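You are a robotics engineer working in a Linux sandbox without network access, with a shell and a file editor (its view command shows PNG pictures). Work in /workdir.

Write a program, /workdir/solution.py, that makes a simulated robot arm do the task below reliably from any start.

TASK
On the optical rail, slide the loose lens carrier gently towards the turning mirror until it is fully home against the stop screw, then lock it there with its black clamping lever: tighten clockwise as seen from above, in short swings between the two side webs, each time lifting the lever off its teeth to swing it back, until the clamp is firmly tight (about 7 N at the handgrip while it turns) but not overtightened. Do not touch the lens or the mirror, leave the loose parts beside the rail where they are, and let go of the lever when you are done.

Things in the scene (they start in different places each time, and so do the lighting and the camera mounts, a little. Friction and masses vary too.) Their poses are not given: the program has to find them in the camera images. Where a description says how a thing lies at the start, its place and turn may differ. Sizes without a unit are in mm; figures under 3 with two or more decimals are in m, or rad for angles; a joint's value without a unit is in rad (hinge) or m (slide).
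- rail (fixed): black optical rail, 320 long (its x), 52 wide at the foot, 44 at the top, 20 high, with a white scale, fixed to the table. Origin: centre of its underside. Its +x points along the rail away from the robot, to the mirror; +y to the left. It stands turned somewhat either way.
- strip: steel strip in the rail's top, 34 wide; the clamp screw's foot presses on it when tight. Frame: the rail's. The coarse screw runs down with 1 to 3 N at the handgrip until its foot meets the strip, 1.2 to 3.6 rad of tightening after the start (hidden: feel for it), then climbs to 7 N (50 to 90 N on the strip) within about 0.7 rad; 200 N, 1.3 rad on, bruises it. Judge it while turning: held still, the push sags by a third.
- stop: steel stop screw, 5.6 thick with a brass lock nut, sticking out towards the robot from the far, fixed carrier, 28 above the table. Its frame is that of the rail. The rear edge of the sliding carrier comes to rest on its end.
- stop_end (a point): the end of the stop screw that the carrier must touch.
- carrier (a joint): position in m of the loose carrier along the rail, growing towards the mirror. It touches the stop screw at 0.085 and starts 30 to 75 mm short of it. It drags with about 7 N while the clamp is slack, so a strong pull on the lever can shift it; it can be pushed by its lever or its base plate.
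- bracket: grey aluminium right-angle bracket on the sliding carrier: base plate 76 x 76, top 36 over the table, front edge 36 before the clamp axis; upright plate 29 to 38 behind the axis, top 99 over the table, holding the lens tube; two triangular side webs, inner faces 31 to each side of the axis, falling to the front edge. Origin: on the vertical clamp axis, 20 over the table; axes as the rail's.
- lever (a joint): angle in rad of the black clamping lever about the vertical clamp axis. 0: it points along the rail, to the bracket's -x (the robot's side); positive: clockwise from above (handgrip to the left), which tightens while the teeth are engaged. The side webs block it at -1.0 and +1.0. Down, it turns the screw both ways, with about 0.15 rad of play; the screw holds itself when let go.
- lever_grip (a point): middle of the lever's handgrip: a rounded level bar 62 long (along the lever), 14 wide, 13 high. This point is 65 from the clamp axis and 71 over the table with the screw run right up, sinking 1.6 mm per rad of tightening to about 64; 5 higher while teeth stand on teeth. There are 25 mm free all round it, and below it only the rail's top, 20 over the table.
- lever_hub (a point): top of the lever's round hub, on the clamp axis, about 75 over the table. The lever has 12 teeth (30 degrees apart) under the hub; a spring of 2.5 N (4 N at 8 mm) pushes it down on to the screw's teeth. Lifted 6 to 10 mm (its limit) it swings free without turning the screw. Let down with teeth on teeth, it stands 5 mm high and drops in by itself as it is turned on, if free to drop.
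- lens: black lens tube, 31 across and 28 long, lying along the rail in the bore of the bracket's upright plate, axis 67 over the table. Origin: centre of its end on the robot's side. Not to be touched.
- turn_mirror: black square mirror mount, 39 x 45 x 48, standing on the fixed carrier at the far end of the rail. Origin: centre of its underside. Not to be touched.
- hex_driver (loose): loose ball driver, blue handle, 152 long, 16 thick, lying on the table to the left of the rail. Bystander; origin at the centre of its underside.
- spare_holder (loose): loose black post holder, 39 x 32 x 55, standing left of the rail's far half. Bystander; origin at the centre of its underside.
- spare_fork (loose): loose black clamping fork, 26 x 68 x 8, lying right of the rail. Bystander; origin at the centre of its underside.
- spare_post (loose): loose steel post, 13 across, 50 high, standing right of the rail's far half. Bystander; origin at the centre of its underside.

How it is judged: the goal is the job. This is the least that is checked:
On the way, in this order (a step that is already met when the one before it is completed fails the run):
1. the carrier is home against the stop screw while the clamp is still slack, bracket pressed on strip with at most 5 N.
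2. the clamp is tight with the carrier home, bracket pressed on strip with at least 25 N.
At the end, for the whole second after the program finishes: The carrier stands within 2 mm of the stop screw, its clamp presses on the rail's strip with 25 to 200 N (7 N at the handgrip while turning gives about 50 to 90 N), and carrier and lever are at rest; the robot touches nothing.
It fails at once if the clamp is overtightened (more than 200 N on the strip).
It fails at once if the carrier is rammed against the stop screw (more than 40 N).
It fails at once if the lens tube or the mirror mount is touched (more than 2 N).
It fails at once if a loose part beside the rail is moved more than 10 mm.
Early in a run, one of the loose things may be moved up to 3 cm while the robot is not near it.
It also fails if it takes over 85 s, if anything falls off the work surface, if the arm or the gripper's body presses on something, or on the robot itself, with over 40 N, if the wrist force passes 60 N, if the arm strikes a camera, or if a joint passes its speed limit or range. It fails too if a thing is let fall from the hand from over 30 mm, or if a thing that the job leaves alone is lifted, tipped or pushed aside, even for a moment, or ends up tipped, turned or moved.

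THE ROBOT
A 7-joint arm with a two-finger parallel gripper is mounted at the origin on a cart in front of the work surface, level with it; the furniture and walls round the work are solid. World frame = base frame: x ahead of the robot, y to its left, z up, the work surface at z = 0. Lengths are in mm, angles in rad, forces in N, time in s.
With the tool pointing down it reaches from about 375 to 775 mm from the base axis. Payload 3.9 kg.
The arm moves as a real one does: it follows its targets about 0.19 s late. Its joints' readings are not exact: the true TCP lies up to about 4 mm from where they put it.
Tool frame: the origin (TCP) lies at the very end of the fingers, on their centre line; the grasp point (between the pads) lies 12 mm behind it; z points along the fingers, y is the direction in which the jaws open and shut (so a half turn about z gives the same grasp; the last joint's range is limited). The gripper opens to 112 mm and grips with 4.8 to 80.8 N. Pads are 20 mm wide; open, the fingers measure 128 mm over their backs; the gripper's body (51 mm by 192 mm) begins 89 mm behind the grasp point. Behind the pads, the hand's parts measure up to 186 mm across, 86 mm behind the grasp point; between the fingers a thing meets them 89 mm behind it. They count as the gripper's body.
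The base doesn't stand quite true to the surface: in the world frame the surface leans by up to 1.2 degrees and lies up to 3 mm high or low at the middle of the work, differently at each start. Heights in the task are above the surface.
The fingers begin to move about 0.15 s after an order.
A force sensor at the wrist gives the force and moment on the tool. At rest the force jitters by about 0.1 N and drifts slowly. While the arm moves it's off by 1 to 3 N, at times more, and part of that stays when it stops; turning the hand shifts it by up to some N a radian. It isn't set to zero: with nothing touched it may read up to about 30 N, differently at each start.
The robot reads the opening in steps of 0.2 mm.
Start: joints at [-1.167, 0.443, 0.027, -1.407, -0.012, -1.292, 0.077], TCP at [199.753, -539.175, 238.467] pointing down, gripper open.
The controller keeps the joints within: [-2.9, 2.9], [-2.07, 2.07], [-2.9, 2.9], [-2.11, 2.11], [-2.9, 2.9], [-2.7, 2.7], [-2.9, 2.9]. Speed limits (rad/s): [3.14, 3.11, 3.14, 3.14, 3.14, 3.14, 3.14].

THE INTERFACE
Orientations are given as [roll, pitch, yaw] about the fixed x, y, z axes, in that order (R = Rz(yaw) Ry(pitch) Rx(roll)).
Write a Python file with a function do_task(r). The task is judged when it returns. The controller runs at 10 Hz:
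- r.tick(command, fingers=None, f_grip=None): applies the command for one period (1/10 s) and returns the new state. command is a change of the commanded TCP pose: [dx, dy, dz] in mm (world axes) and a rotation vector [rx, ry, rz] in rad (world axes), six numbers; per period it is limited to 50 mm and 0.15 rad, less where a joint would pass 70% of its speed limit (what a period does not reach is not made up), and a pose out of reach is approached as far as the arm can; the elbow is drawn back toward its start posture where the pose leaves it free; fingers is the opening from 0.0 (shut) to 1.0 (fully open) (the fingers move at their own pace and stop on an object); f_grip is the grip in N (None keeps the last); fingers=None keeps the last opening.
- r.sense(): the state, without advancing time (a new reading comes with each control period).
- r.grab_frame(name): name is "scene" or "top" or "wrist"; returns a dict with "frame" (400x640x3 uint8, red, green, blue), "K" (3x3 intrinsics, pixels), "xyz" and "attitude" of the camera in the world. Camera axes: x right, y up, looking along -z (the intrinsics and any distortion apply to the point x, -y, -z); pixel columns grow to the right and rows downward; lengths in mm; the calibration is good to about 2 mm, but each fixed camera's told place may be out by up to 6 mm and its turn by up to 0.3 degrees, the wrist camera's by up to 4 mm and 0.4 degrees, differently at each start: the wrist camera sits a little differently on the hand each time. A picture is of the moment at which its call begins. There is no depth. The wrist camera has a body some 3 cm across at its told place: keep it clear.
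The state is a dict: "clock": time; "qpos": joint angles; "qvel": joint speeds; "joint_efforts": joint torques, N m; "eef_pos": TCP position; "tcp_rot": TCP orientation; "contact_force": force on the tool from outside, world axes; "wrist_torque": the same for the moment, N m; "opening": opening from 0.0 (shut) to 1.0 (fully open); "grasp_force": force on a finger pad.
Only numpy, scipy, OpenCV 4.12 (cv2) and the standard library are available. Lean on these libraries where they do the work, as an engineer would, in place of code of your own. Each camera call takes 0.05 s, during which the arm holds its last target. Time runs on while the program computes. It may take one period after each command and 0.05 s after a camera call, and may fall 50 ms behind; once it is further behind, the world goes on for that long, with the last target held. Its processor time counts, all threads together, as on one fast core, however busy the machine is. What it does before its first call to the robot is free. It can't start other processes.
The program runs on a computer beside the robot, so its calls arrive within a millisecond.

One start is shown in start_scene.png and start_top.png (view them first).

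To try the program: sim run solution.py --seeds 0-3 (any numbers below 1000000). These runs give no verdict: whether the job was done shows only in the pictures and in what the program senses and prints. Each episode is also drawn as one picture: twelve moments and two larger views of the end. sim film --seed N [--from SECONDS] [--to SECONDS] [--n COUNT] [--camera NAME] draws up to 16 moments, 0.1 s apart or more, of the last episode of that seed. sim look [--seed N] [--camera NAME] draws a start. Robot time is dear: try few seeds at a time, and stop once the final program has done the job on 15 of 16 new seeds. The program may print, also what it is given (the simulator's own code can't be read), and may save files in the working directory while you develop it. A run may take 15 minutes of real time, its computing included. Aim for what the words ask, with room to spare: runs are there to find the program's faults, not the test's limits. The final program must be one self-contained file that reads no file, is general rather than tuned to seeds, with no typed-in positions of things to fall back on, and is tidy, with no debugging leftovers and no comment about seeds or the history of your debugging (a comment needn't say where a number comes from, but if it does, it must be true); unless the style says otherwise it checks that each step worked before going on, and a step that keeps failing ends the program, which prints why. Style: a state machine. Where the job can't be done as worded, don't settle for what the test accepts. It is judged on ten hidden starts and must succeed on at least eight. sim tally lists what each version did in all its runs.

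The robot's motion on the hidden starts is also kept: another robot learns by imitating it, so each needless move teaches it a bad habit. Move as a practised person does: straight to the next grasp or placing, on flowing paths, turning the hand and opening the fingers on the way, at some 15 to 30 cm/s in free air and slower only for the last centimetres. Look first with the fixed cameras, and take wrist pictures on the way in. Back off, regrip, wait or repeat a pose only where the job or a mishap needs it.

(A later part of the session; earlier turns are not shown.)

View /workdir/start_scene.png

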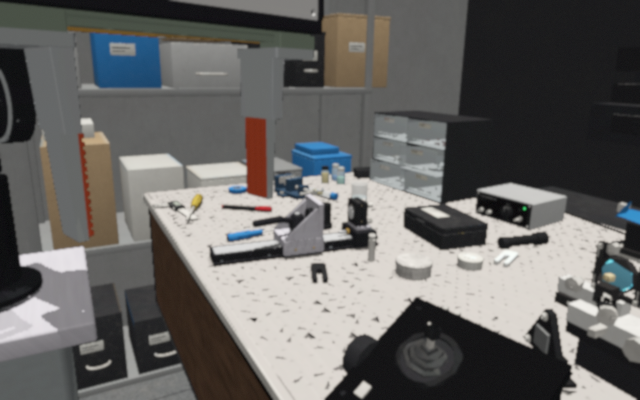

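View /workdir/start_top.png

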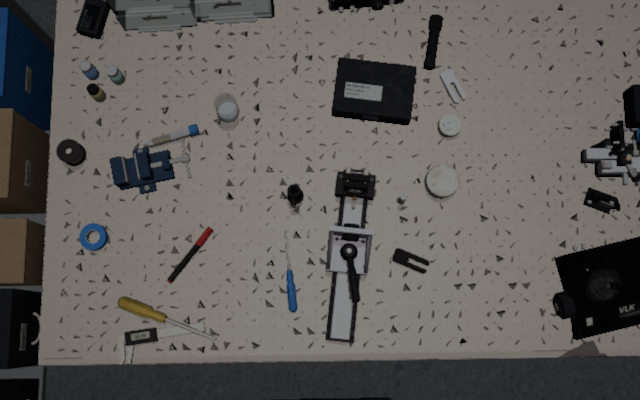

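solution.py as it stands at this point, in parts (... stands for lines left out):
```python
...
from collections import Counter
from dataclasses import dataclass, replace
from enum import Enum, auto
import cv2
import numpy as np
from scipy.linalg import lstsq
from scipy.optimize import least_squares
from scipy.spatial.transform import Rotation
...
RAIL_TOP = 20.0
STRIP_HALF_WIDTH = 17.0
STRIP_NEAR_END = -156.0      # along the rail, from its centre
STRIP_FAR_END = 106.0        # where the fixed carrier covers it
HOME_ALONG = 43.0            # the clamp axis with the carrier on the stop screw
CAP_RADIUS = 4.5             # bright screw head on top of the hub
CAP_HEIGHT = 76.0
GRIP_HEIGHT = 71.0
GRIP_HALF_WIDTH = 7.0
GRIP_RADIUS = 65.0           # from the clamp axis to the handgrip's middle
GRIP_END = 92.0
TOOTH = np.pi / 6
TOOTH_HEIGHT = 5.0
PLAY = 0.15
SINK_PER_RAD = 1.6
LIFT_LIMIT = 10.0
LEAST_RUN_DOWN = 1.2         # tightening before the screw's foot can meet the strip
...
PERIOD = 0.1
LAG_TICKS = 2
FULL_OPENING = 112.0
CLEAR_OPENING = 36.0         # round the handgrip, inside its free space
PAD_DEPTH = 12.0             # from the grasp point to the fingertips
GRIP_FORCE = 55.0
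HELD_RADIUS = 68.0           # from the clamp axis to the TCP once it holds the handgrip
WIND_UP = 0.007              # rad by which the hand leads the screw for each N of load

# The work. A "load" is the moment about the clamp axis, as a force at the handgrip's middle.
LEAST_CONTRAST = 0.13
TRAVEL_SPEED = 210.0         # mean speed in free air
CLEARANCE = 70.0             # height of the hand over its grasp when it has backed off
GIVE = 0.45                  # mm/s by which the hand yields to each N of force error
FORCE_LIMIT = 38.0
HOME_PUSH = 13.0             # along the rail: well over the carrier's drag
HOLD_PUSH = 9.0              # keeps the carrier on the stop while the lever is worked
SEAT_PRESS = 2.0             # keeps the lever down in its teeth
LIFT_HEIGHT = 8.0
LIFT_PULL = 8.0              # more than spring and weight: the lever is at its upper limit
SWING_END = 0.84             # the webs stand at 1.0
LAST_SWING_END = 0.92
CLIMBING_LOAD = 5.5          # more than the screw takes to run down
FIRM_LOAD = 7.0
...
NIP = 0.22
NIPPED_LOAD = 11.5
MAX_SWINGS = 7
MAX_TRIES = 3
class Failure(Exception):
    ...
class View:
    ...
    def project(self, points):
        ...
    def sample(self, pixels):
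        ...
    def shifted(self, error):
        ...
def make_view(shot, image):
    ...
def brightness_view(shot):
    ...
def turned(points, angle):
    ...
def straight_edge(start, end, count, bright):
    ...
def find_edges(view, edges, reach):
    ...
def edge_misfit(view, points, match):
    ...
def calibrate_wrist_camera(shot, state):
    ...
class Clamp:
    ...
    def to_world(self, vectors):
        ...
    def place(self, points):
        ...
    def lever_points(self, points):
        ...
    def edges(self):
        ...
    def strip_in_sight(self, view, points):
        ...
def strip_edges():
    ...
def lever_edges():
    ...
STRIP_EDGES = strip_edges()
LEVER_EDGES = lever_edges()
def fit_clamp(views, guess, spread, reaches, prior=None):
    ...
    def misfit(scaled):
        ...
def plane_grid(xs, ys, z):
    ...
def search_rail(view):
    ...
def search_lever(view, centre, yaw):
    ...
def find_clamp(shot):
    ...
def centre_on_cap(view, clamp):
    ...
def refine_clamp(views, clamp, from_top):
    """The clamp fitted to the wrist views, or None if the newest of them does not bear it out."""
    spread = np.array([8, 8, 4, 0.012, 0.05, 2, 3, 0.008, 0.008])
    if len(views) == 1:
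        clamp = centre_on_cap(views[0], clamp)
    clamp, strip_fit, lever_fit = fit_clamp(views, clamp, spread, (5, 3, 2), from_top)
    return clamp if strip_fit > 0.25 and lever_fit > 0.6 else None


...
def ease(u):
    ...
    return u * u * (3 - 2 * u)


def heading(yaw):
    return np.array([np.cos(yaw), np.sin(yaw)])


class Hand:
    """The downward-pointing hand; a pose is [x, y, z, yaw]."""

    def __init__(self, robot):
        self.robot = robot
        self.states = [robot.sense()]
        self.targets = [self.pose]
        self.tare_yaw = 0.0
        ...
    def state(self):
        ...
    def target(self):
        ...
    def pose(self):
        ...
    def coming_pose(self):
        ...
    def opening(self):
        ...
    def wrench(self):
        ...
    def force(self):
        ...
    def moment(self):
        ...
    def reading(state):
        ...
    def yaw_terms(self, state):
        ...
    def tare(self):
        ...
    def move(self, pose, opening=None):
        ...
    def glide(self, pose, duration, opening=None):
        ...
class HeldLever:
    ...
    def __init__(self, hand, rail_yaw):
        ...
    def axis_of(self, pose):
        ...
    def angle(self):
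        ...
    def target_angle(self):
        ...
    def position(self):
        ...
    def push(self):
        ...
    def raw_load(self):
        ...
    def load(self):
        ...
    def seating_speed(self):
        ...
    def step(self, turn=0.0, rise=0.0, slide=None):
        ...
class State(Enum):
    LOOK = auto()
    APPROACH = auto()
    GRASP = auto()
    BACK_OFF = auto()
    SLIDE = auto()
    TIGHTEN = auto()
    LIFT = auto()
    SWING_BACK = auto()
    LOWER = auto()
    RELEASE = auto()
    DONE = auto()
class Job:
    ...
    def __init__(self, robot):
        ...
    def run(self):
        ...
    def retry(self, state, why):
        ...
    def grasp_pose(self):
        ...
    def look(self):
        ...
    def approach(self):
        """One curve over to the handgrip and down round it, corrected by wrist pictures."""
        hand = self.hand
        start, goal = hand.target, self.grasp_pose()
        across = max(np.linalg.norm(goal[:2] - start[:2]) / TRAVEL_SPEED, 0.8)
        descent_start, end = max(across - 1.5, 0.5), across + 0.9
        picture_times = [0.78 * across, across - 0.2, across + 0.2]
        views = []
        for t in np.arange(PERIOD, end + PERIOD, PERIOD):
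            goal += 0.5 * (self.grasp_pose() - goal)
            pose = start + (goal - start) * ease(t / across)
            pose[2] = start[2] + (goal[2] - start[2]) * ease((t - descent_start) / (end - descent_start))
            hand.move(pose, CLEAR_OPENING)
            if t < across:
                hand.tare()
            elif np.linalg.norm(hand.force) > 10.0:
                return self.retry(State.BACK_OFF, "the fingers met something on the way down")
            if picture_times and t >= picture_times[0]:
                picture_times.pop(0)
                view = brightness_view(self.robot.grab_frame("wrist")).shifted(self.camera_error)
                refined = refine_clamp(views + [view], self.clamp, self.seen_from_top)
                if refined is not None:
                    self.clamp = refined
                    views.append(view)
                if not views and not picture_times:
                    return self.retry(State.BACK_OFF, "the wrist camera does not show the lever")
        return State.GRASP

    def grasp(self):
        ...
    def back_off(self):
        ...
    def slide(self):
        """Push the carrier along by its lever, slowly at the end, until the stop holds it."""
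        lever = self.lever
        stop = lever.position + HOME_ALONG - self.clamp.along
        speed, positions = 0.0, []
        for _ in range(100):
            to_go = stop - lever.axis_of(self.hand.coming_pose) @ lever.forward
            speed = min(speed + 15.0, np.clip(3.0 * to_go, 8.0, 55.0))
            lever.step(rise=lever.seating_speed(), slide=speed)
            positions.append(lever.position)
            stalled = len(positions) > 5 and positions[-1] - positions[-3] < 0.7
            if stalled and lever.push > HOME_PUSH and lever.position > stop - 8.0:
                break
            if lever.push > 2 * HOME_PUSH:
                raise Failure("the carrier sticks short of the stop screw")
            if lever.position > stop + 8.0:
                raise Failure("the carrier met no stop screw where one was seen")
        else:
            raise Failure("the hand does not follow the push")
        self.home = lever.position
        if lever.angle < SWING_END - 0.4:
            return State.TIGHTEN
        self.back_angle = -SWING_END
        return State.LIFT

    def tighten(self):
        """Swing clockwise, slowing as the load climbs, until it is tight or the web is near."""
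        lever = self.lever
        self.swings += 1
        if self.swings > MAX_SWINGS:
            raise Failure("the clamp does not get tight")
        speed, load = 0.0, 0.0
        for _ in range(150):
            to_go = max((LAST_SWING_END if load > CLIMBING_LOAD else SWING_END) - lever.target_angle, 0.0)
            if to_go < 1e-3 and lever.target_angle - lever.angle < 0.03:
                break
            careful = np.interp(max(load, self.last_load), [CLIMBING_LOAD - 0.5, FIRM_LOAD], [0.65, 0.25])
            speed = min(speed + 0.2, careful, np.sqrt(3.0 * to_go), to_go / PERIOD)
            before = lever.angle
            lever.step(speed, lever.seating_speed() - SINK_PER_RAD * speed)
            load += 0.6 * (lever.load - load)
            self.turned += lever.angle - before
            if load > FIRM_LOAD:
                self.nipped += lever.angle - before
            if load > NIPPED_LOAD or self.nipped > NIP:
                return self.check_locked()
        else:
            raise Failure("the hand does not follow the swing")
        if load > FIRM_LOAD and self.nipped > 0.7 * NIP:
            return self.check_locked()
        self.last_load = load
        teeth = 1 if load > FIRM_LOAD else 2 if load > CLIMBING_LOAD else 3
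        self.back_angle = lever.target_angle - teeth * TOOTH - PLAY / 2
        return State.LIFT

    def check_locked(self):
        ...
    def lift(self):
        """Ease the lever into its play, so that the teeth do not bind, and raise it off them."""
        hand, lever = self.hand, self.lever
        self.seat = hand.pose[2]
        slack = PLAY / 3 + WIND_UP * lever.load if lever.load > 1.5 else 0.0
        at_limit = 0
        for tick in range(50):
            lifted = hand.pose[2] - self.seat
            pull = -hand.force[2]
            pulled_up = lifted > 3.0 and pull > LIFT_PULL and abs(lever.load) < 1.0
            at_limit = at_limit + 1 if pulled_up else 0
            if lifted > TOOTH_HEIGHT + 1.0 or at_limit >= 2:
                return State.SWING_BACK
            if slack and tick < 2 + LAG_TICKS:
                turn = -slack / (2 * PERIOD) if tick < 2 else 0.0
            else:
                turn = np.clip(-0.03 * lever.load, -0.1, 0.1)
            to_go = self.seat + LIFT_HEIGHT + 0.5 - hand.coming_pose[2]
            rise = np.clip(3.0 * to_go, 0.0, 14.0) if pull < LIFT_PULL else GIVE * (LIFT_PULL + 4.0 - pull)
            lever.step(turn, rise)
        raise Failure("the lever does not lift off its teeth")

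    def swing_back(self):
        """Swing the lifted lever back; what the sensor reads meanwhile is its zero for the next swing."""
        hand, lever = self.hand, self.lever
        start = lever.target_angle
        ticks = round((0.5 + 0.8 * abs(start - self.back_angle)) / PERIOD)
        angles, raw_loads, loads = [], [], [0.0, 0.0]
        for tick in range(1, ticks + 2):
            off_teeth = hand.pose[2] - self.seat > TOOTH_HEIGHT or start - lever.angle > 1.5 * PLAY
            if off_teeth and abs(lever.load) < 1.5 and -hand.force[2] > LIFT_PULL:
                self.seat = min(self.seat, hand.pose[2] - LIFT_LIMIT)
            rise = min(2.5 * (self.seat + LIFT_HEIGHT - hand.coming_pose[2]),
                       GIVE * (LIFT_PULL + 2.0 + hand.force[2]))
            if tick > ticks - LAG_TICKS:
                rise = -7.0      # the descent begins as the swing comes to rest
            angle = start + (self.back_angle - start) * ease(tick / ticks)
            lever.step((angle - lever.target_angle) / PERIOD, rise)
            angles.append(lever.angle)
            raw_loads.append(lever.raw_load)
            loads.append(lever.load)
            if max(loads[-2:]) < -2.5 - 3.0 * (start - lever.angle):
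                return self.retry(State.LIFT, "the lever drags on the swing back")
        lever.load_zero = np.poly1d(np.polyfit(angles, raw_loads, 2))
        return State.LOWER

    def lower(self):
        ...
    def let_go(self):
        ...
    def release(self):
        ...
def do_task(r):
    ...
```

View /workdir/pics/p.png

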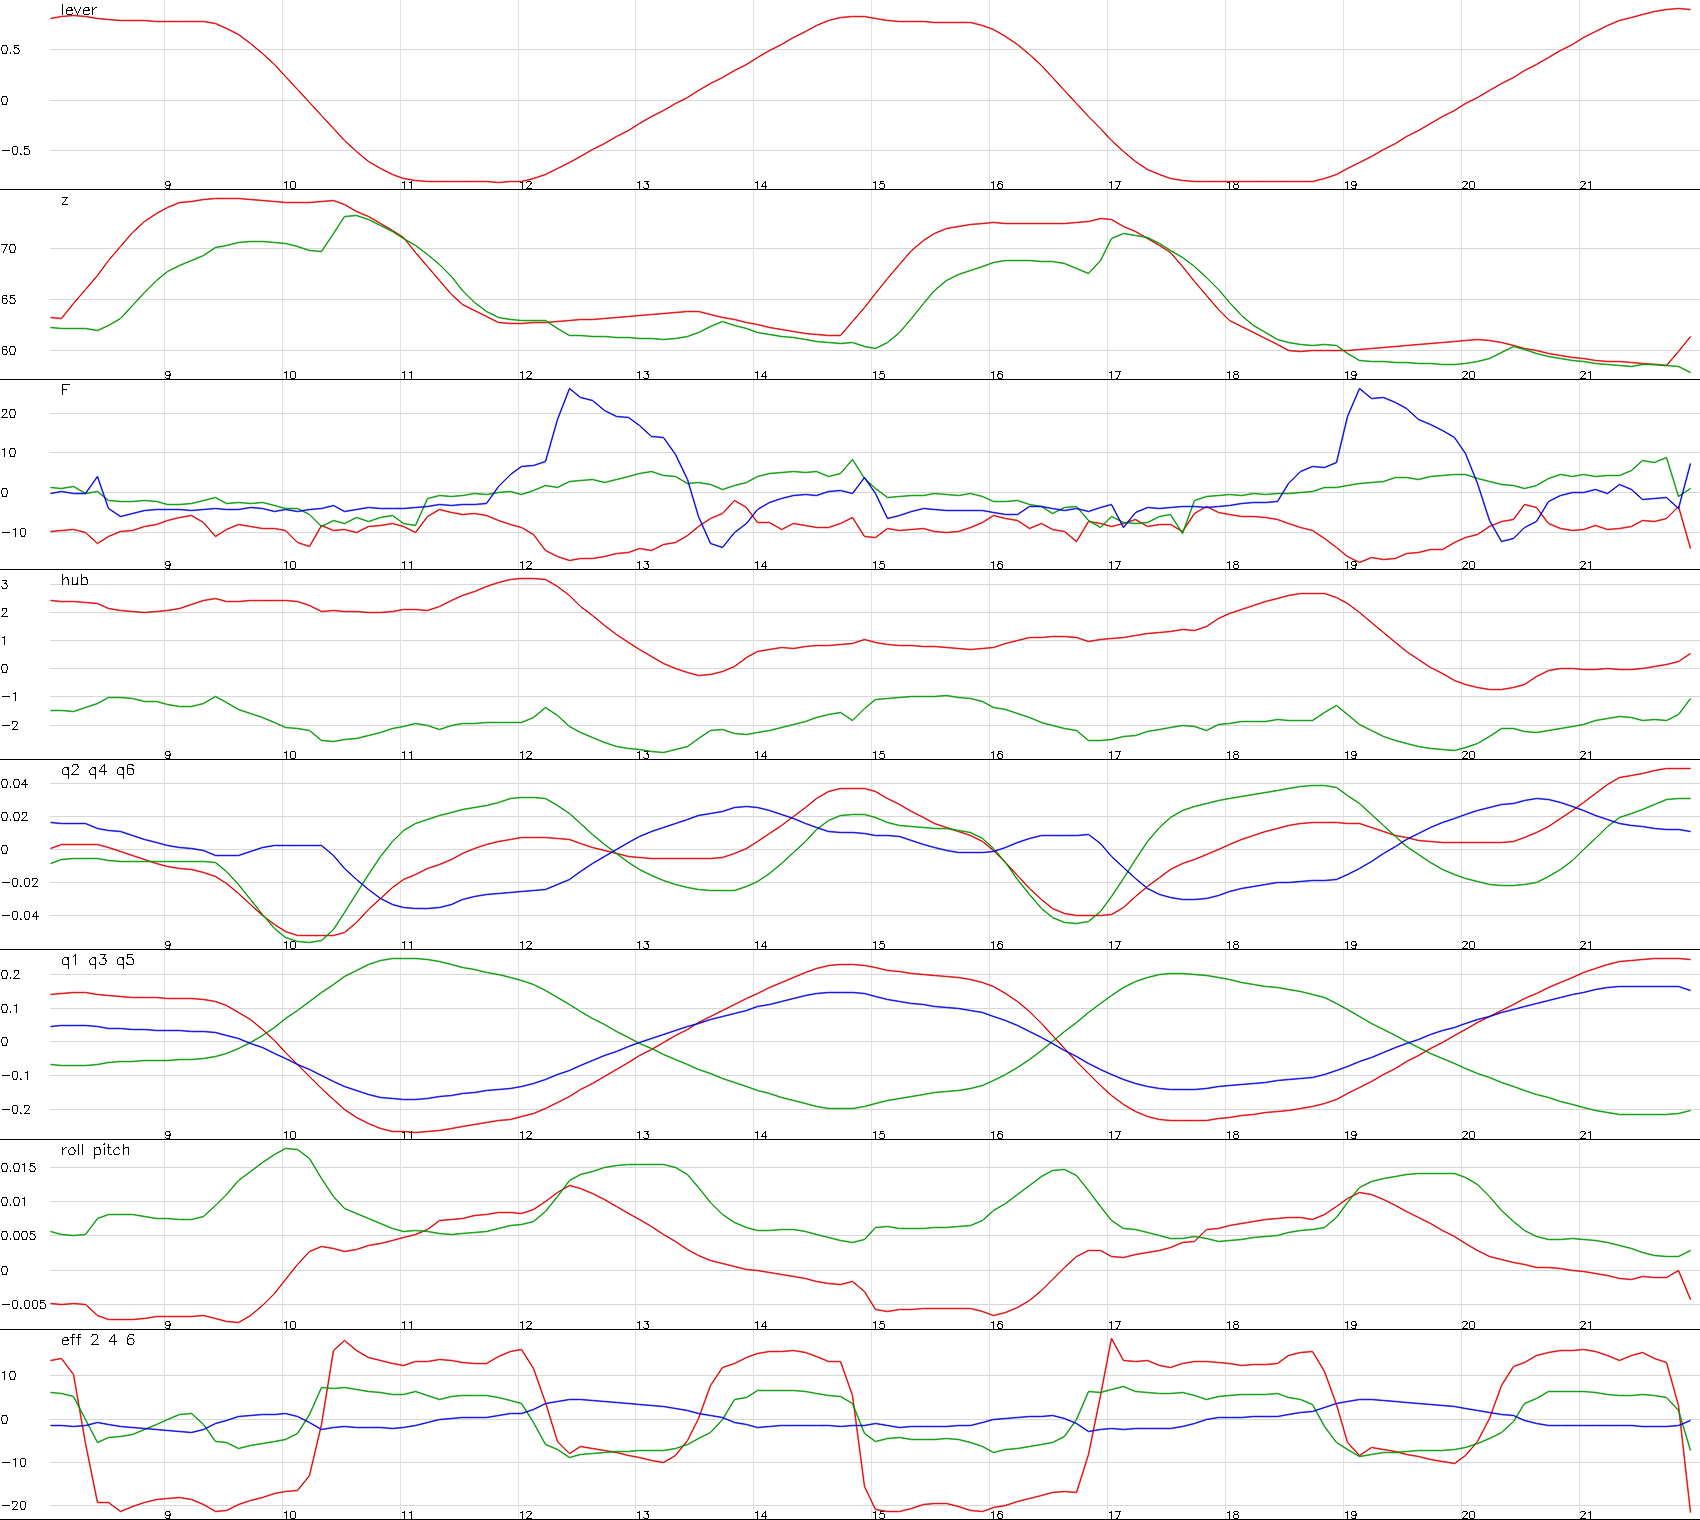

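```bash
cd /workdir; python3 - <<'E'
s=open('solution.py').read()
def rep(a,b):
    global s
    assert s.count(a)==1,a
    s=s.replace(a,b)
rep("FORCE_LIMIT = 38.0","FORCE_LIMIT = 48.0")
rep("strip_fit > 0.25 and lever_fit > 0.6","strip_fit > 0.2 and lever_fit > 0.55")
rep("        self.seat = hand.pose[2]\n","")
rep("        self.back_angle = -SWING_END\n","        self.seat = self.hand.pose[2]\n        self.back_angle = -SWING_END\n")
rep("        self.last_load = load\n","        self.last_load = load\n        self.seat = self.hand.pose[2]\n")
rep('''                return self.retry(State.LIFT,''','''                self.seat = max(self.seat, hand.pose[2] - TOOTH_HEIGHT + 1.0)
                return self.retry(State.LIFT,''')
open('solution.py','w').write(s)
rep("                if refined is not None:","                if not self.mishaps: refined=None\n                if refined is not None:")
rep("            if max(loads[-2:]) <","            if (tick==9 and len(self.mishaps)==1) or max(loads[-2:]) <")
open('dev/char.py','w').write(s+open('dev/tail.py').read())
E
sim run dev/char.py --seeds 23; cat solution.py; awk 'length>110' solution.py
```

```text
seed 23: ran (26.05 s, 0.25 s of it while the program computed)
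  peaks (forces smoothed over 0.04 s; joint_speed as a share of its limit): {'wrist_N': 29.3, 'joint_speed': 0.41}
  printed:
    Trying again: the wrist camera does not show the lever
    Trying again: the lever drags on the swing back
    Trying again: the lever drags on the swing back
    Gave up in SWING_BACK: the lever drags on the swing back
    [(0.53, 0.86), (0.53, 1.0), (0.36, 0.95), (0.28, 0.93), (0.33, 0.91), (0.3, 0.93), (0.26, 0.91)] [494.437   5.868   5.502   0.212   0.249 -29.816   0.042  -0.007  -0.015] 2.2 0.0
    look@0.0 approach@0.0 back_off@3.5 approach@4.8 grasp@6.7 slide@7.0 tighten@9.8 lift@11.2 swing_back@12.2 lift@13.1 swing_back@13.4 lower@14.7 tighten@15.8 lift@18.8 swing_back@22.6 lift@22.9 swing_back@23.1
seed 23 drawn, picture: /workdir/pics/film_39_23.png
1 run
"""Slide the lens carrier home on its rail and lock it with the ratcheting clamp lever.

The top camera finds the rail and the lever, wrist pictures taken on the way in refine
them, and the rest is done by feel with one hold on the handgrip.
Units are mm, rad, N and s.
"""
from collections import Counter
from dataclasses import dataclass, replace
from enum import Enum, auto

import cv2
import numpy as np
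from scipy.linalg import lstsq
from scipy.optimize import least_squares
from scipy.spatial.transform import Rotation

# The parts.
RAIL_TOP = 20.0
STRIP_HALF_WIDTH = 17.0
STRIP_NEAR_END = -156.0      # along the rail, from its centre
STRIP_FAR_END = 106.0        # where the fixed carrier covers it
HOME_ALONG = 43.0            # the clamp axis with the carrier on the stop screw
CAP_RADIUS = 4.5             # bright screw head on top of the hub
CAP_HEIGHT = 76.0
GRIP_HEIGHT = 71.0
GRIP_HALF_WIDTH = 7.0
GRIP_RADIUS = 65.0           # from the clamp axis to the handgrip's middle
GRIP_END = 92.0
TOOTH = np.pi / 6
TOOTH_HEIGHT = 5.0
PLAY = 0.15
SINK_PER_RAD = 1.6
LIFT_LIMIT = 10.0
LEAST_RUN_DOWN = 1.2         # tightening before the screw's foot can meet the strip

# The hand.
PERIOD = 0.1
LAG_TICKS = 2
FULL_OPENING = 112.0
CLEAR_OPENING = 36.0         # round the handgrip, inside its free space
PAD_DEPTH = 12.0             # from the grasp point to the fingertips
GRIP_FORCE = 55.0
HELD_RADIUS = 68.0           # from the clamp axis to the TCP once it holds the handgrip
WIND_UP = 0.007              # rad by which the hand leads the screw for each N of load

# The work. A "load" is the moment about the clamp axis, as a force at the handgrip's middle.
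LEAST_CONTRAST = 0.13
TRAVEL_SPEED = 210.0         # mean speed in free air
CLEARANCE = 70.0             # height of the hand over its grasp when it has backed off
GIVE = 0.45                  # mm/s by which the hand yields to each N of force error
FORCE_LIMIT = 48.0
HOME_PUSH = 13.0             # along the rail: well over the carrier's drag
HOLD_PUSH = 9.0              # keeps the carrier on the stop while the lever is worked
SEAT_PRESS = 2.0             # keeps the lever down in its teeth
LIFT_HEIGHT = 8.0
LIFT_PULL = 8.0              # more than spring and weight: the lever is at its upper limit
SWING_END = 0.84             # the webs stand at 1.0
LAST_SWING_END = 0.92
CLIMBING_LOAD = 5.5          # more than the screw takes to run down
FIRM_LOAD = 7.0
# Running the screw down takes half of the firm load, so the foot then bears only lightly.
# The clamp is nipped up by this much more, or until the load is NIPPED_LOAD.
NIP = 0.22
NIPPED_LOAD = 11.5
MAX_SWINGS = 7
MAX_TRIES = 3


class Failure(Exception):
    """A step did not work and cannot be put right; the message says why."""


# ---------------------------------------------------------------------------- vision

@dataclass
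class View:
    """A one-channel picture and the camera that took it."""
    image: np.ndarray
    K: np.ndarray
    xyz: np.ndarray
    axes: np.ndarray

    def project(self, points):
        p = (points - self.xyz) @ self.axes
        return np.stack([self.K[0, 2] - self.K[0, 0] * p[..., 0] / p[..., 2],
                         self.K[1, 2] + self.K[1, 1] * p[..., 1] / p[..., 2]], -1)

    def sample(self, pixels):
        pixels = pixels.astype(np.float32)
        return cv2.remap(self.image, pixels[..., 0], pixels[..., 1], cv2.INTER_LINEAR,
                         borderMode=cv2.BORDER_REPLICATE)

    def shifted(self, error):
        """The same view with the camera moved and turned by `error`, in its own axes."""
        return View(self.image, self.K, self.xyz + self.axes @ error[:3],
                    self.axes @ Rotation.from_rotvec(error[3:]).as_matrix())


def make_view(shot, image):
    return View(image, shot["K"], np.asarray(shot["xyz"], float),
                Rotation.from_euler("xyz", shot["attitude"]).as_matrix())


def brightness_view(shot):
    """The grey picture, raised a little so that noise in the black parts counts for less."""
    return make_view(shot, cv2.cvtColor(shot["frame"], cv2.COLOR_RGB2GRAY).astype(np.float32) + 15.0)


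def turned(points, angle):
    """Points turned about the z axis."""
    c, s = np.cos(angle), np.sin(angle)
    return points @ np.array([[c, s, 0.0], [-s, c, 0.0], [0.0, 0.0, 1.0]])


def straight_edge(start, end, count, bright):
    """Edge samples as rows of [point, tangent, direction of the brighter side]."""
    points = np.linspace(start, end, count)
    tangent = (points[-1] - points[0]) / np.linalg.norm(points[-1] - points[0])
    return np.stack([points, np.tile(tangent, (count, 1)), np.tile(bright, (count, 1))], 1)


def find_edges(view, edges, reach):
    """Search `reach` pixels across each model edge for the strongest dark-to-bright step.

    Returns the pixels found, the edge normals there and which samples found a step.
    """
    pixels = view.project(edges[:, 0])
    tangent = view.project(edges[:, 0] + edges[:, 1]) - pixels
    normal = tangent[:, ::-1] * [1, -1] / np.linalg.norm(tangent, axis=1, keepdims=True)
    bright = view.project(edges[:, 0] + edges[:, 2]) - pixels
    normal *= np.sign(np.sum(normal * bright, 1, keepdims=True))
    offsets = np.arange(-reach - 1.0, reach + 1.1, 0.25)
    profile = view.sample(pixels[:, None] + offsets[:, None] * normal[:, None])
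    step = profile[:, 8:] - profile[:, :-8]
    best = step.argmax(1)
    contrast = step.max(1) / profile[np.arange(len(best)), best]
    inside = np.all((pixels > reach) & (pixels < np.array(view.image.shape[::-1]) - reach), 1)
    found = inside & (contrast > LEAST_CONTRAST) & (best > 0) & (best < step.shape[1] - 1)
    return pixels + offsets[best + 4, None] * normal, normal, found


def edge_misfit(view, points, match):
    pixels, normal, found = match
    return np.sum((view.project(points) - pixels) * normal, 1)[found]


def calibrate_wrist_camera(shot, state):
    """How the wrist camera really sits on the hand, from the outline of the red pads (or None)."""
    rgb = shot["frame"].astype(np.float32)
    redness = (rgb[..., 0] - rgb[..., 1:].max(2)) / (rgb[..., 0] + 10.0)
    view = make_view(shot, 1.0 - np.clip(redness, 0.0, 0.6))
    edges = []
    for side in (-1, 1):
        face = side * state["opening"] * FULL_OPENING / 2
        back = face + side
        edges += [straight_edge((10.3, back, -6), (10.3, back, -50), 8, (1, 0, 0)),
                  straight_edge((-10.3, face, -6), (-10.3, face, -50), 8, (-1, 0, 0)),
                  straight_edge((-7, face, -2.6), (7, face, -2.6), 6, (0, 0, 1)),
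                  straight_edge((-7, back, -58.5), (7, back, -58.5), 6, (0, 0, -1))]
    edges = np.concatenate(edges) @ Rotation.from_euler("xyz", state["tcp_rot"]).as_matrix().T
    edges[:, 0] += state["eef_pos"]
    spread = np.array([2.0, 2.0, 2.0, 0.003, 0.003, 0.003])
    error = np.zeros(6)
    for reach in (9, 4, 2):
        match = find_edges(view.shifted(error), edges, reach)
        error = spread * least_squares(
            lambda e: np.r_[edge_misfit(view.shifted(e * spread), edges[:, 0], match) / 0.5, e],
            error / spread, loss="soft_l1", ftol=1e-3).x
    return error if match[2].mean() > 0.5 else None


@dataclass
class Clamp:
    """Where the carrier and its lever stand."""
    x: float                 # the clamp axis
    y: float
    table: float             # height of the work surface there
    rail_yaw: float
    lever: float             # clockwise from above, 0 along the rail
    along: float             # the clamp axis along the rail, from the rail's centre
    rise: float = 0.0        # height of the lever over its nominal height
    lean_x: float = 0.0      # lean of the work surface, as a rotation vector
    lean_y: float = 0.0

    def to_world(self, vectors):
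        """Vectors in the rail's axes, in the world's."""
        lean = np.array([[1, 0, self.lean_y], [0, 1, -self.lean_x], [-self.lean_y, self.lean_x, 1]])
        return turned(vectors, self.rail_yaw) @ lean.T

    def place(self, points):
        """Points given from the foot of the clamp axis, in the world."""
        return self.to_world(points) + [self.x, self.y, self.table]

    def lever_points(self, points):
        return turned(points, -self.lever) + [0, 0, self.rise]

    def edges(self):
        """The strip's, the handgrip's and the cap's edges in the world."""
        strip = STRIP_EDGES.copy()
        strip[:, 0, 0] -= self.along
        lever = turned(LEVER_EDGES, -self.lever)
        lever[:, 0, 2] += self.rise
        edges = self.to_world(np.concatenate([strip, lever]))
        edges[:, 0] += [self.x, self.y, self.table]
        return edges

    def strip_in_sight(self, view, points):
        """Which of the strip's edge points neither the bracket nor the lever hides."""
        bracket = np.array([(x, y, z) for y in (-40, 40) for x, z in
                            ((-40, 20), (-40, 38), (27, 101), (42, 101), (56, 84), (56, 20))], float)
        lever = np.array([(x, y, GRIP_HEIGHT) for x in (0, -GRIP_END - 5) for y in (-12, 12)], float)
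        hidden = np.zeros(view.image.shape, np.float32)
        for corners in (bracket, self.lever_points(lever)):
            outline = cv2.convexHull(np.int32(view.project(self.place(corners)).round()))
            cv2.fillConvexPoly(hidden, outline, 1.0)
        return View(hidden, view.K, view.xyz, view.axes).sample(view.project(points)[None])[0] == 0


def strip_edges():
    w, z = STRIP_HALF_WIDTH, RAIL_TOP
    near, far = STRIP_NEAR_END, STRIP_FAR_END
    return np.concatenate([straight_edge((near + 5, w, z), (far - 10, w, z), 36, (0, -1, 0)),
                           straight_edge((near + 5, -w, z), (far - 10, -w, z), 36, (0, 1, 0)),
                           straight_edge((near, 4 - w, z), (near, w - 4, z), 8, (1, 0, 0))])


def lever_edges():
    w, z = GRIP_HALF_WIDTH, GRIP_HEIGHT
    angles = np.linspace(0, 2 * np.pi, 20, endpoint=False)
    out = np.c_[np.cos(angles), np.sin(angles), 0 * angles]
    cap = np.stack([CAP_RADIUS * out + [0, 0, CAP_HEIGHT], turned(out, np.pi / 2), -out], 1)
    return np.concatenate([straight_edge((-42, w, z), (8 - GRIP_END, w, z), 12, (0, 1, 0)),
                           straight_edge((-42, -w, z), (8 - GRIP_END, -w, z), 12, (0, -1, 0)), cap])


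STRIP_EDGES = strip_edges()
LEVER_EDGES = lever_edges()


def fit_clamp(views, guess, spread, reaches, prior=None):
    """Fit the model's edges to the views; `spread` is how far each value may stray from the prior.

    Returns the clamp and the share of the strip's and of the lever's edge points that fit.
    """
    centre = np.array(list(vars(prior or guess).values()))
    strip = slice(len(STRIP_EDGES))
    clamp = guess

    def misfit(scaled):
        points = Clamp(*(centre + scaled * spread)).edges()[:, 0]
        parts = [edge_misfit(view, points, match) / 0.6 for view, match in zip(views, matches)]
        return np.concatenate(parts + [scaled])

    scaled = (np.array(list(vars(guess).values())) - centre) / spread
    for reach in reaches:
        edges = clamp.edges()
        matches = [find_edges(view, edges, reach) for view in views]
        for view, (_, _, found) in zip(views, matches):
            found[strip] &= clamp.strip_in_sight(view, edges[strip, 0])
        scaled = least_squares(misfit, scaled, loss="soft_l1", ftol=1e-3, max_nfev=6).x
        clamp = Clamp(*(centre + scaled * spread))
    pixels, normal, found = matches[-1]
    off = np.sum((views[-1].project(clamp.edges()[:, 0]) - pixels) * normal, 1)
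    good = found & (np.abs(off) < 1.2)
    return clamp, good[strip].mean(), good[len(STRIP_EDGES):].mean()


def plane_grid(xs, ys, z):
    x, y = np.meshgrid(xs, ys)
    return np.stack([x, y, np.full_like(x, z)], -1)


def search_rail(view):
    """The rail's centre and yaw: a bright strip edged in black, with a black block at its far end."""
    cell = 3.0
    grid = plane_grid(np.arange(200, 950, cell), np.arange(-400, 400, cell), RAIL_TOP)
    table = np.log(view.sample(view.project(grid)))
    span = np.arange(-180, 180 + cell, cell)
    patch = plane_grid(span, span, 0.0)
    best = (-np.inf, None, None)
    for yaw in np.arange(-1.0, 1.01, 0.04):
        local = turned(patch, -yaw)
        u, v = local[..., 0], np.abs(local[..., 1])
        near, far = (u > -160) & (u < -70), (u > 115) & (u < 150)
        dark = (near & (v > 17) & (v < 25)) | ((np.abs(u + 158) < 3) & (v < 25)) | (far & (v < 30))
        bright = ((near & (u > -152) & (v < 15)) | (near & (v > 28) & (v < 36))
                  | ((np.abs(u + 168) < 5) & (v < 30)) | (far & (v > 40) & (v < 50)))
        contrast = cv2.filter2D(table, -1, np.float32(bright / bright.sum() - dark / dark.sum()))
        _, score, _, (col, row) = cv2.minMaxLoc(contrast)
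        if score > best[0]:
            best = (score, grid[row, col] * [1, 1, 0], yaw)
    return best[1:]


def search_lever(view, centre, yaw):
    """The clamp on that rail: a black hub with a bright cap, and a black bar from it."""
    cell = 1.5
    span = np.arange(-105, 105 + cell, cell)
    patch = plane_grid(span, span, 0.0)
    grid = plane_grid(np.arange(-150, 165, cell), np.arange(-114, 115, cell), GRIP_HEIGHT + 3)
    table = np.log(view.sample(view.project(turned(grid, yaw) + centre)))
    on_rail = np.uint8((np.abs(grid[..., 1]) < 8) & (np.abs(grid[..., 0] - 5) < 55))
    radius = np.hypot(patch[..., 0], patch[..., 1])
    cap, ring = radius < CAP_RADIUS - 1, (radius > CAP_RADIUS + 2) & (radius < 12)
    hub = 0.5 * (cap / cap.sum() - ring / ring.sum())
    best = (-np.inf, None, None)
    for lever in np.arange(-1.0, 1.01, 0.04):
        local = turned(patch, lever)
        u, v = -local[..., 0], np.abs(local[..., 1])
        dark = ring | ((u > 10) & (u < GRIP_END - 2) & (v < 5))
        bright = (v > 9) & (((radius > 16) & (radius < 20)) | ((u > 18) & (u < GRIP_END) & (v < 14)))
        contrast = cv2.filter2D(table, -1, np.float32(hub + bright / bright.sum() - dark / dark.sum()))
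        _, score, _, (col, row) = cv2.minMaxLoc(contrast, on_rail)
        if score > best[0]:
            best = (score, grid[row, col], lever)
< truncated lines 327-431 >
...f.states if s["grasp_force"] < 0.1]
        readings = np.array([self.reading(s) for s in free])
        terms = np.array([self.yaw_terms(s) for s in free])
        for channel, damping in enumerate((1.0, 1.0, 1.0, 0.05)):
            system = np.vstack([terms, damping * np.eye(3)[1:]])
            self.zero_terms[:, channel] = lstsq(system, np.r_[readings[:, channel], 0, 0])[0]
        self.zero_terms[0] += np.median((readings - terms @ self.zero_terms)[-4:], 0)

    def move(self, pose, opening=None):
        """One control period towards the pose."""
        step = pose - self.target
        fingers = None if opening is None else opening / FULL_OPENING
        self.states.append(self.robot.tick([*step[:3], 0.0, 0.0, step[3]], fingers, GRIP_FORCE))
        self.targets.append(np.array(pose))

    def glide(self, pose, duration, opening=None):
        start = self.target
        ticks = round(duration / PERIOD)
        for tick in range(1, ticks + 1):
            self.move(start + (pose - start) * ease(tick / ticks), opening)


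class HeldLever:
    """The lever in the hand, moved about its axis while the hand yields to side forces."""

    def __init__(self, hand, rail_yaw):
        self.hand = hand
        self.rail_yaw = rail_yaw
        self.forward = heading(rail_yaw)
        self.left = heading(rail_yaw + np.pi / 2)
        self.load_zero = np.poly1d([0.0])

    def axis_of(self, pose):
        return pose[:2] + HELD_RADIUS * heading(pose[3])

    @property
    def angle(self):
        return self.rail_yaw - self.hand.pose[3]

    @property
    def target_angle(self):
        return self.rail_yaw - self.hand.target[3]

    @property
    def position(self):
        """Of the clamp axis, along the rail."""
        return self.axis_of(self.hand.pose) @ self.forward

    @property
    def push(self):
        """Of the hand on the carrier, towards the stop."""
        return -self.hand.force[:2] @ self.forward

    @property
    def raw_load(self):
        """From both the push across the lever and the twist that the pads put on it."""
        across = self.hand.force[:2] @ heading(self.hand.pose[3] + np.pi / 2)
        return (self.hand.moment - HELD_RADIUS * across) / GRIP_RADIUS

    @property
    def load(self):
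        return self.raw_load - self.load_zero(self.angle)

    def seating_speed(self):
        """Vertical speed that keeps the lever lightly down and lets it drop into its teeth."""
        press = self.hand.force[2]
        hanging = press < -2.0 and abs(self.load) < 2.0
        return -6.0 if hanging else np.clip(0.6 * GIVE * (press - SEAT_PRESS), -1.5, 2.0)

    def step(self, turn=0.0, rise=0.0, slide=None):
        """One period at the given speeds; without `slide` the carrier is held against the stop."""
        if slide is None:
            slide = GIVE * (HOLD_PUSH - self.push)
        sideways = GIVE * (self.hand.force[:2] @ self.left)
        target = self.hand.target
        axis = self.axis_of(target) + PERIOD * (slide * self.forward + sideways * self.left)
        yaw = target[3] - PERIOD * turn
        self.hand.move(np.r_[axis - HELD_RADIUS * heading(yaw), target[2] + PERIOD * rise, yaw])
        if np.linalg.norm(self.hand.force) > FORCE_LIMIT:
            raise Failure("the lever is jammed: too much force on the hand")
        if self.hand.opening < GRIP_HALF_WIDTH:
            raise Failure("the lever has slipped out of the fingers")


# ---------------------------------------------------------------------------- the job

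class State(Enum):
    LOOK = auto()
    APPROACH = auto()
    GRASP = auto()
    BACK_OFF = auto()
    SLIDE = auto()
    TIGHTEN = auto()
    LIFT = auto()
    SWING_BACK = auto()
    LOWER = auto()
    RELEASE = auto()
    DONE = auto()


class Job:
    """Each state is the method of its name, which checks its result and returns the next state."""

    def __init__(self, robot):
        self.robot = robot
        self.hand = Hand(robot)
        self.mishaps = Counter()
        self.camera_error = None
        self.seen_from_top = None
        self.clamp = None
        self.lever = None
        self.home = None         # position of the clamp axis with the carrier on the stop
        self.seat = None         # height of the hand with the lever down
        self.back_angle = None   # where the swing back is to end
        self.turned = 0.0        # sum of the tightening swings
        self.nipped = 0.0        # the part of it turned against the firm load or more
        self.last_load = 0.0     # at the end of the last of them
        self.swings = 0

    def run(self):
        state = State.LOOK
        try:
            while state is not State.DONE:
                state = getattr(self, state.name.lower())()
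        except Failure as failure:
            print(f"Gave up in {state.name}: {failure}")
            if self.lever is not None and state is not State.RELEASE:
                self.let_go()

    def retry(self, state, why):
        self.mishaps[why] += 1
        if self.mishaps[why] >= MAX_TRIES:
            raise Failure(why)
        print(f"Trying again: {why}")
        return state

    def grasp_pose(self):
        clamp = self.clamp
        tips = clamp.lever_points(np.array([-GRIP_RADIUS, 0.0, GRIP_HEIGHT - PAD_DEPTH]))
        return np.r_[clamp.place(tips), clamp.rail_yaw - clamp.lever]

    def look(self):
        self.camera_error = calibrate_wrist_camera(self.robot.grab_frame("wrist"), self.hand.state)
        if self.camera_error is None:
            return self.retry(State.LOOK, "the wrist camera does not show the finger pads")
        self.clamp = self.seen_from_top = find_clamp(self.robot.grab_frame("top"))
        if self.clamp is None:
            return self.retry(State.LOOK, "the top camera does not show the rail and its lever")
        return State.APPROACH

    def approach(self):
        """One curve over to the handgrip and down round it, corrected by wrist pictures."""
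        hand = self.hand
        start, goal = hand.target, self.grasp_pose()
        across = max(np.linalg.norm(goal[:2] - start[:2]) / TRAVEL_SPEED, 0.8)
        descent_start, end = max(across - 1.5, 0.5), across + 0.9
        picture_times = [0.78 * across, across - 0.2, across + 0.2]
        views = []
        for t in np.arange(PERIOD, end + PERIOD, PERIOD):
            goal += 0.5 * (self.grasp_pose() - goal)
            pose = start + (goal - start) * ease(t / across)
            pose[2] = start[2] + (goal[2] - start[2]) * ease((t - descent_start) / (end - descent_start))
            hand.move(pose, CLEAR_OPENING)
            if t < across:
                hand.tare()
            elif np.linalg.norm(hand.force) > 10.0:
                return self.retry(State.BACK_OFF, "the fingers met something on the way down")
            if picture_times and t >= picture_times[0]:
                picture_times.pop(0)
                view = brightness_view(self.robot.grab_frame("wrist")).shifted(self.camera_error)
                refined = refine_clamp(views + [view], self.clamp, self.seen_from_top)
                if refined is not None:
                    self.clamp = refined
                    views.append(view)
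                if not views and not picture_times:
                    return self.retry(State.BACK_OFF, "the wrist camera does not show the lever")
        return State.GRASP

    def grasp(self):
        hand = self.hand
        for _ in range(15):
            hand.move(hand.target, 0.0)
            if hand.state["grasp_force"] > 0.8 * GRIP_FORCE:
                break
        else:
            return self.retry(State.BACK_OFF, "the fingers did not get a firm hold")
        if abs(hand.opening - 2 * GRIP_HALF_WIDTH) > 2.5:
            return self.retry(State.BACK_OFF, "the fingers did not close on the handgrip")
        hand.tare()
        self.lever = HeldLever(hand, self.clamp.rail_yaw)
        return State.SLIDE

    def back_off(self):
        pose = self.hand.target
        self.hand.glide(pose, 0.4, CLEAR_OPENING)
        pose[2] = self.grasp_pose()[2] + CLEARANCE
        self.hand.glide(pose, 0.8)
        return State.APPROACH

    def slide(self):
        """Push the carrier along by its lever, slowly at the end, until the stop holds it."""
        lever = self.lever
        stop = lever.position + HOME_ALONG - self.clamp.along
        speed, positions = 0.0, []
        for _ in range(100):
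            to_go = stop - lever.axis_of(self.hand.coming_pose) @ lever.forward
            speed = min(speed + 15.0, np.clip(3.0 * to_go, 8.0, 55.0))
            lever.step(rise=lever.seating_speed(), slide=speed)
            positions.append(lever.position)
            stalled = len(positions) > 5 and positions[-1] - positions[-3] < 0.7
            if stalled and lever.push > HOME_PUSH and lever.position > stop - 8.0:
                break
            if lever.push > 2 * HOME_PUSH:
                raise Failure("the carrier sticks short of the stop screw")
            if lever.position > stop + 8.0:
                raise Failure("the carrier met no stop screw where one was seen")
        else:
            raise Failure("the hand does not follow the push")
        self.home = lever.position
        if lever.angle < SWING_END - 0.4:
            return State.TIGHTEN
        self.seat = self.hand.pose[2]
        self.back_angle = -SWING_END
        return State.LIFT

    def tighten(self):
        """Swing clockwise, slowing as the load climbs, until it is tight or the web is near."""
        lever = self.lever
        self.swings += 1
        if self.swings > MAX_SWINGS:
            raise Failure("the clamp does not get tight")
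        speed, load = 0.0, 0.0
        for _ in range(150):
            to_go = max((LAST_SWING_END if load > CLIMBING_LOAD else SWING_END) - lever.target_angle, 0.0)
            if to_go < 1e-3 and lever.target_angle - lever.angle < 0.03:
                break
            careful = np.interp(max(load, self.last_load), [CLIMBING_LOAD - 0.5, FIRM_LOAD], [0.65, 0.25])
            speed = min(speed + 0.2, careful, np.sqrt(3.0 * to_go), to_go / PERIOD)
            before = lever.angle
            lever.step(speed, lever.seating_speed() - SINK_PER_RAD * speed)
            load += 0.6 * (lever.load - load)
            self.turned += lever.angle - before
            if load > FIRM_LOAD:
                self.nipped += lever.angle - before
            if load > NIPPED_LOAD or self.nipped > NIP:
                return self.check_locked()
        else:
            raise Failure("the hand does not follow the swing")
        if load > FIRM_LOAD and self.nipped > 0.7 * NIP:
            return self.check_locked()
        self.last_load = load
        self.seat = self.hand.pose[2]
        teeth = 1 if load > FIRM_LOAD else 2 if load > CLIMBING_LOAD else 3
        self.back_angle = lever.target_angle - teeth * TOOTH - PLAY / 2
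        return State.LIFT

    def check_locked(self):
        if self.turned < LEAST_RUN_DOWN:
            raise Failure("the lever is blocked before the screw can have run down")
        if self.lever.position < self.home - 3.0:
            raise Failure("the carrier has left the stop screw")
        return State.RELEASE

    def lift(self):
        """Ease the lever into its play, so that the teeth do not bind, and raise it off them."""
        hand, lever = self.hand, self.lever
        slack = PLAY / 3 + WIND_UP * lever.load if lever.load > 1.5 else 0.0
        at_limit = 0
        for tick in range(50):
            lifted = hand.pose[2] - self.seat
            pull = -hand.force[2]
            pulled_up = lifted > 3.0 and pull > LIFT_PULL and abs(lever.load) < 1.0
            at_limit = at_limit + 1 if pulled_up else 0
            if lifted > TOOTH_HEIGHT + 1.0 or at_limit >= 2:
                return State.SWING_BACK
            if slack and tick < 2 + LAG_TICKS:
                turn = -slack / (2 * PERIOD) if tick < 2 else 0.0
            else:
                turn = np.clip(-0.03 * lever.load, -0.1, 0.1)
            to_go = self.seat + LIFT_HEIGHT + 0.5 - hand.coming_pose[2]
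            rise = np.clip(3.0 * to_go, 0.0, 14.0) if pull < LIFT_PULL else GIVE * (LIFT_PULL + 4.0 - pull)
            lever.step(turn, rise)
        raise Failure("the lever does not lift off its teeth")

    def swing_back(self):
        """Swing the lifted lever back; what the sensor reads meanwhile is its zero for the next swing."""
        hand, lever = self.hand, self.lever
        start = lever.target_angle
        ticks = round((0.5 + 0.8 * abs(start - self.back_angle)) / PERIOD)
        angles, raw_loads, loads = [], [], [0.0, 0.0]
        for tick in range(1, ticks + 2):
            off_teeth = hand.pose[2] - self.seat > TOOTH_HEIGHT or start - lever.angle > 1.5 * PLAY
            if off_teeth and abs(lever.load) < 1.5 and -hand.force[2] > LIFT_PULL:
                self.seat = min(self.seat, hand.pose[2] - LIFT_LIMIT)
            rise = min(2.5 * (self.seat + LIFT_HEIGHT - hand.coming_pose[2]),
                       GIVE * (LIFT_PULL + 2.0 + hand.force[2]))
            if tick > ticks - LAG_TICKS:
                rise = -7.0      # the descent begins as the swing comes to rest
            angle = start + (self.back_angle - start) * ease(tick / ticks)
            lever.step((angle - lever.target_angle) / PERIOD, rise)
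            angles.append(lever.angle)
            raw_loads.append(lever.raw_load)
            loads.append(lever.load)
            if max(loads[-2:]) < -2.5 - 3.0 * (start - lever.angle):
                self.seat = max(self.seat, hand.pose[2] - TOOTH_HEIGHT + 1.0)
                return self.retry(State.LIFT, "the lever drags on the swing back")
        lever.load_zero = np.poly1d(np.polyfit(angles, raw_loads, 2))
        return State.LOWER

    def lower(self):
        """Let the lever down until it is back at its seat or stands on the teeth."""
        hand = self.hand
        for _ in range(30):
            if hand.force[2] > -1.5 or hand.pose[2] < self.seat - 3.0:
                return State.TIGHTEN
            self.lever.step(rise=np.clip(4.0 * (self.seat - hand.coming_pose[2]), -14.0, -6.0))
        raise Failure("the lever does not go back down")

    def let_go(self):
        """Take the strain off the lever, open the fingers and rise clear."""
        hand = self.hand
        hand.glide((hand.pose + hand.target) / 2, 0.2, CLEAR_OPENING)
        for _ in range(10):
            hand.move(hand.target, CLEAR_OPENING)
            if hand.opening > CLEAR_OPENING - 10.0:
                hand.glide(hand.target + [0.0, 0.0, CLEARANCE, 0.0], 0.8)
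                hand.glide(hand.target, LAG_TICKS * PERIOD)
                return True
        return False

    def release(self):
        if not self.let_go():
            return self.retry(State.RELEASE, "the fingers do not open")
        print("The carrier is home and its clamp is tight.")
        return State.DONE


def do_task(r):
    Job(r).run()
```

```bash
cd /workdir; python3 - <<'E'
s=open('solution.py').read()
def rep(a,b):
    global s
    assert s.count(a)==1,a
    s=s.replace(a,b)
rep('''class Hand:
''','''def damped_fit(terms, values, damping):
    """Linear least squares that keeps a coefficient small where the data say little about it."""
    return lstsq(np.vstack([terms, np.diag(damping)]), np.r_[values, np.zeros(len(damping))])[0]


class Hand:
''')
rep('''            system = np.vstack([terms, damping * np.eye(3)[1:]])
            self.zero_terms[:, channel] = lstsq(system, np.r_[readings[:, channel], 0, 0])[0]
''','''            self.zero_terms[:, channel] = damped_fit(terms, readings[:, channel], (0.0, damping, damping))
''')
rep('''        self.load_zero = np.poly1d([0.0])
''','''        self.free_readings = []
        self.load_zero = np.poly1d([0.0])
''')
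rep('''    def seating_speed(self):''','''    def tare(self, readings):
        """Refine the load's zero with (angle, raw load) pairs read while the lever swung free."""
        self.free_readings += readings
        angles, loads = np.transpose(self.free_readings)
        self.load_zero = np.poly1d(damped_fit(np.vander(angles, 3), loads, (0.8, 0.4, 0.0)))

    def seating_speed(self):''')
rep("        angles, raw_loads, loads = [], [], [0.0, 0.0]\n","        readings, loads = [], [lever.load]\n")
rep('''            angles.append(lever.angle)
            raw_loads.append(lever.raw_load)
''','''            readings.append((lever.angle, lever.raw_load))
''')
rep("            if max(loads[-2:]) < -2.5 - 3.0 * (start - lever.angle):","            drag = np.median(loads[:3]) - max(loads[-3:])\n            if drag > 2.5 + 6.0 * (start - lever.angle) ** 2:")
rep("        lever.load_zero = np.poly1d(np.polyfit(angles, raw_loads, 2))\n","        lever.tare(readings)\n")
rep("from the outline","from the outline")
open('solution.py','w').write(s)
rep("                if refined is not None:","                if not self.mishaps: refined=None\n                if refined is not None:")
rep("            if drag >","            if (tick==9 and len(self.mishaps)==1) or drag >")
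open('dev/char.py','w').write(s+open('dev/tail.py').read())
E
sim run dev/char.py --seeds 23; python3 dev/sum.py 23 23
```

View /workdir/pics/p.png

```text
seed 23: ran (26.45 s, 0.25 s of it while the program computed)
  peaks (forces smoothed over 0.04 s; joint_speed as a share of its limit): {'wrist_N': 29.3, 'joint_speed': 0.42}
  printed:
    Trying again: the wrist camera does not show the lever
    Trying again: the lever drags on the swing back
    The carrier is home and its clamp is tight.
    [(0.53, 0.86), (0.53, 1.0), (0.36, 0.95), (0.28, 0.93), (0.33, 0.91), (0.3, 0.93), (0.26, 0.91)] [494.437   5.868   5.502   0.212   0.249 -29.816   0.042  -0.007  -0.015] 2.53 0.2
    look@0.0 approach@0.0 back_off@3.5 approach@4.8 grasp@6.7 slide@7.0 tighten@9.8 lift@11.2 swing_back@12.2 lift@13.1 swing_back@13.4 lower@14.7 tighten@15.8 lift@18.8 swing_back@19.8 lower@21.6 tighten@22.8 release@23.8
seed 23 drawn, picture: /workdir/pics/film_40_23.png
1 run
23 th0 0.25 T 25.1 push [-2.3 17.5] Fz [-24.7  26.5] lat 10 peak load 13.0 zero after 0.1 back min -2.7 travel-gap 1.9 end-home 0.2 seen along 44.1 (0.50 0.59) th end -0.48
```

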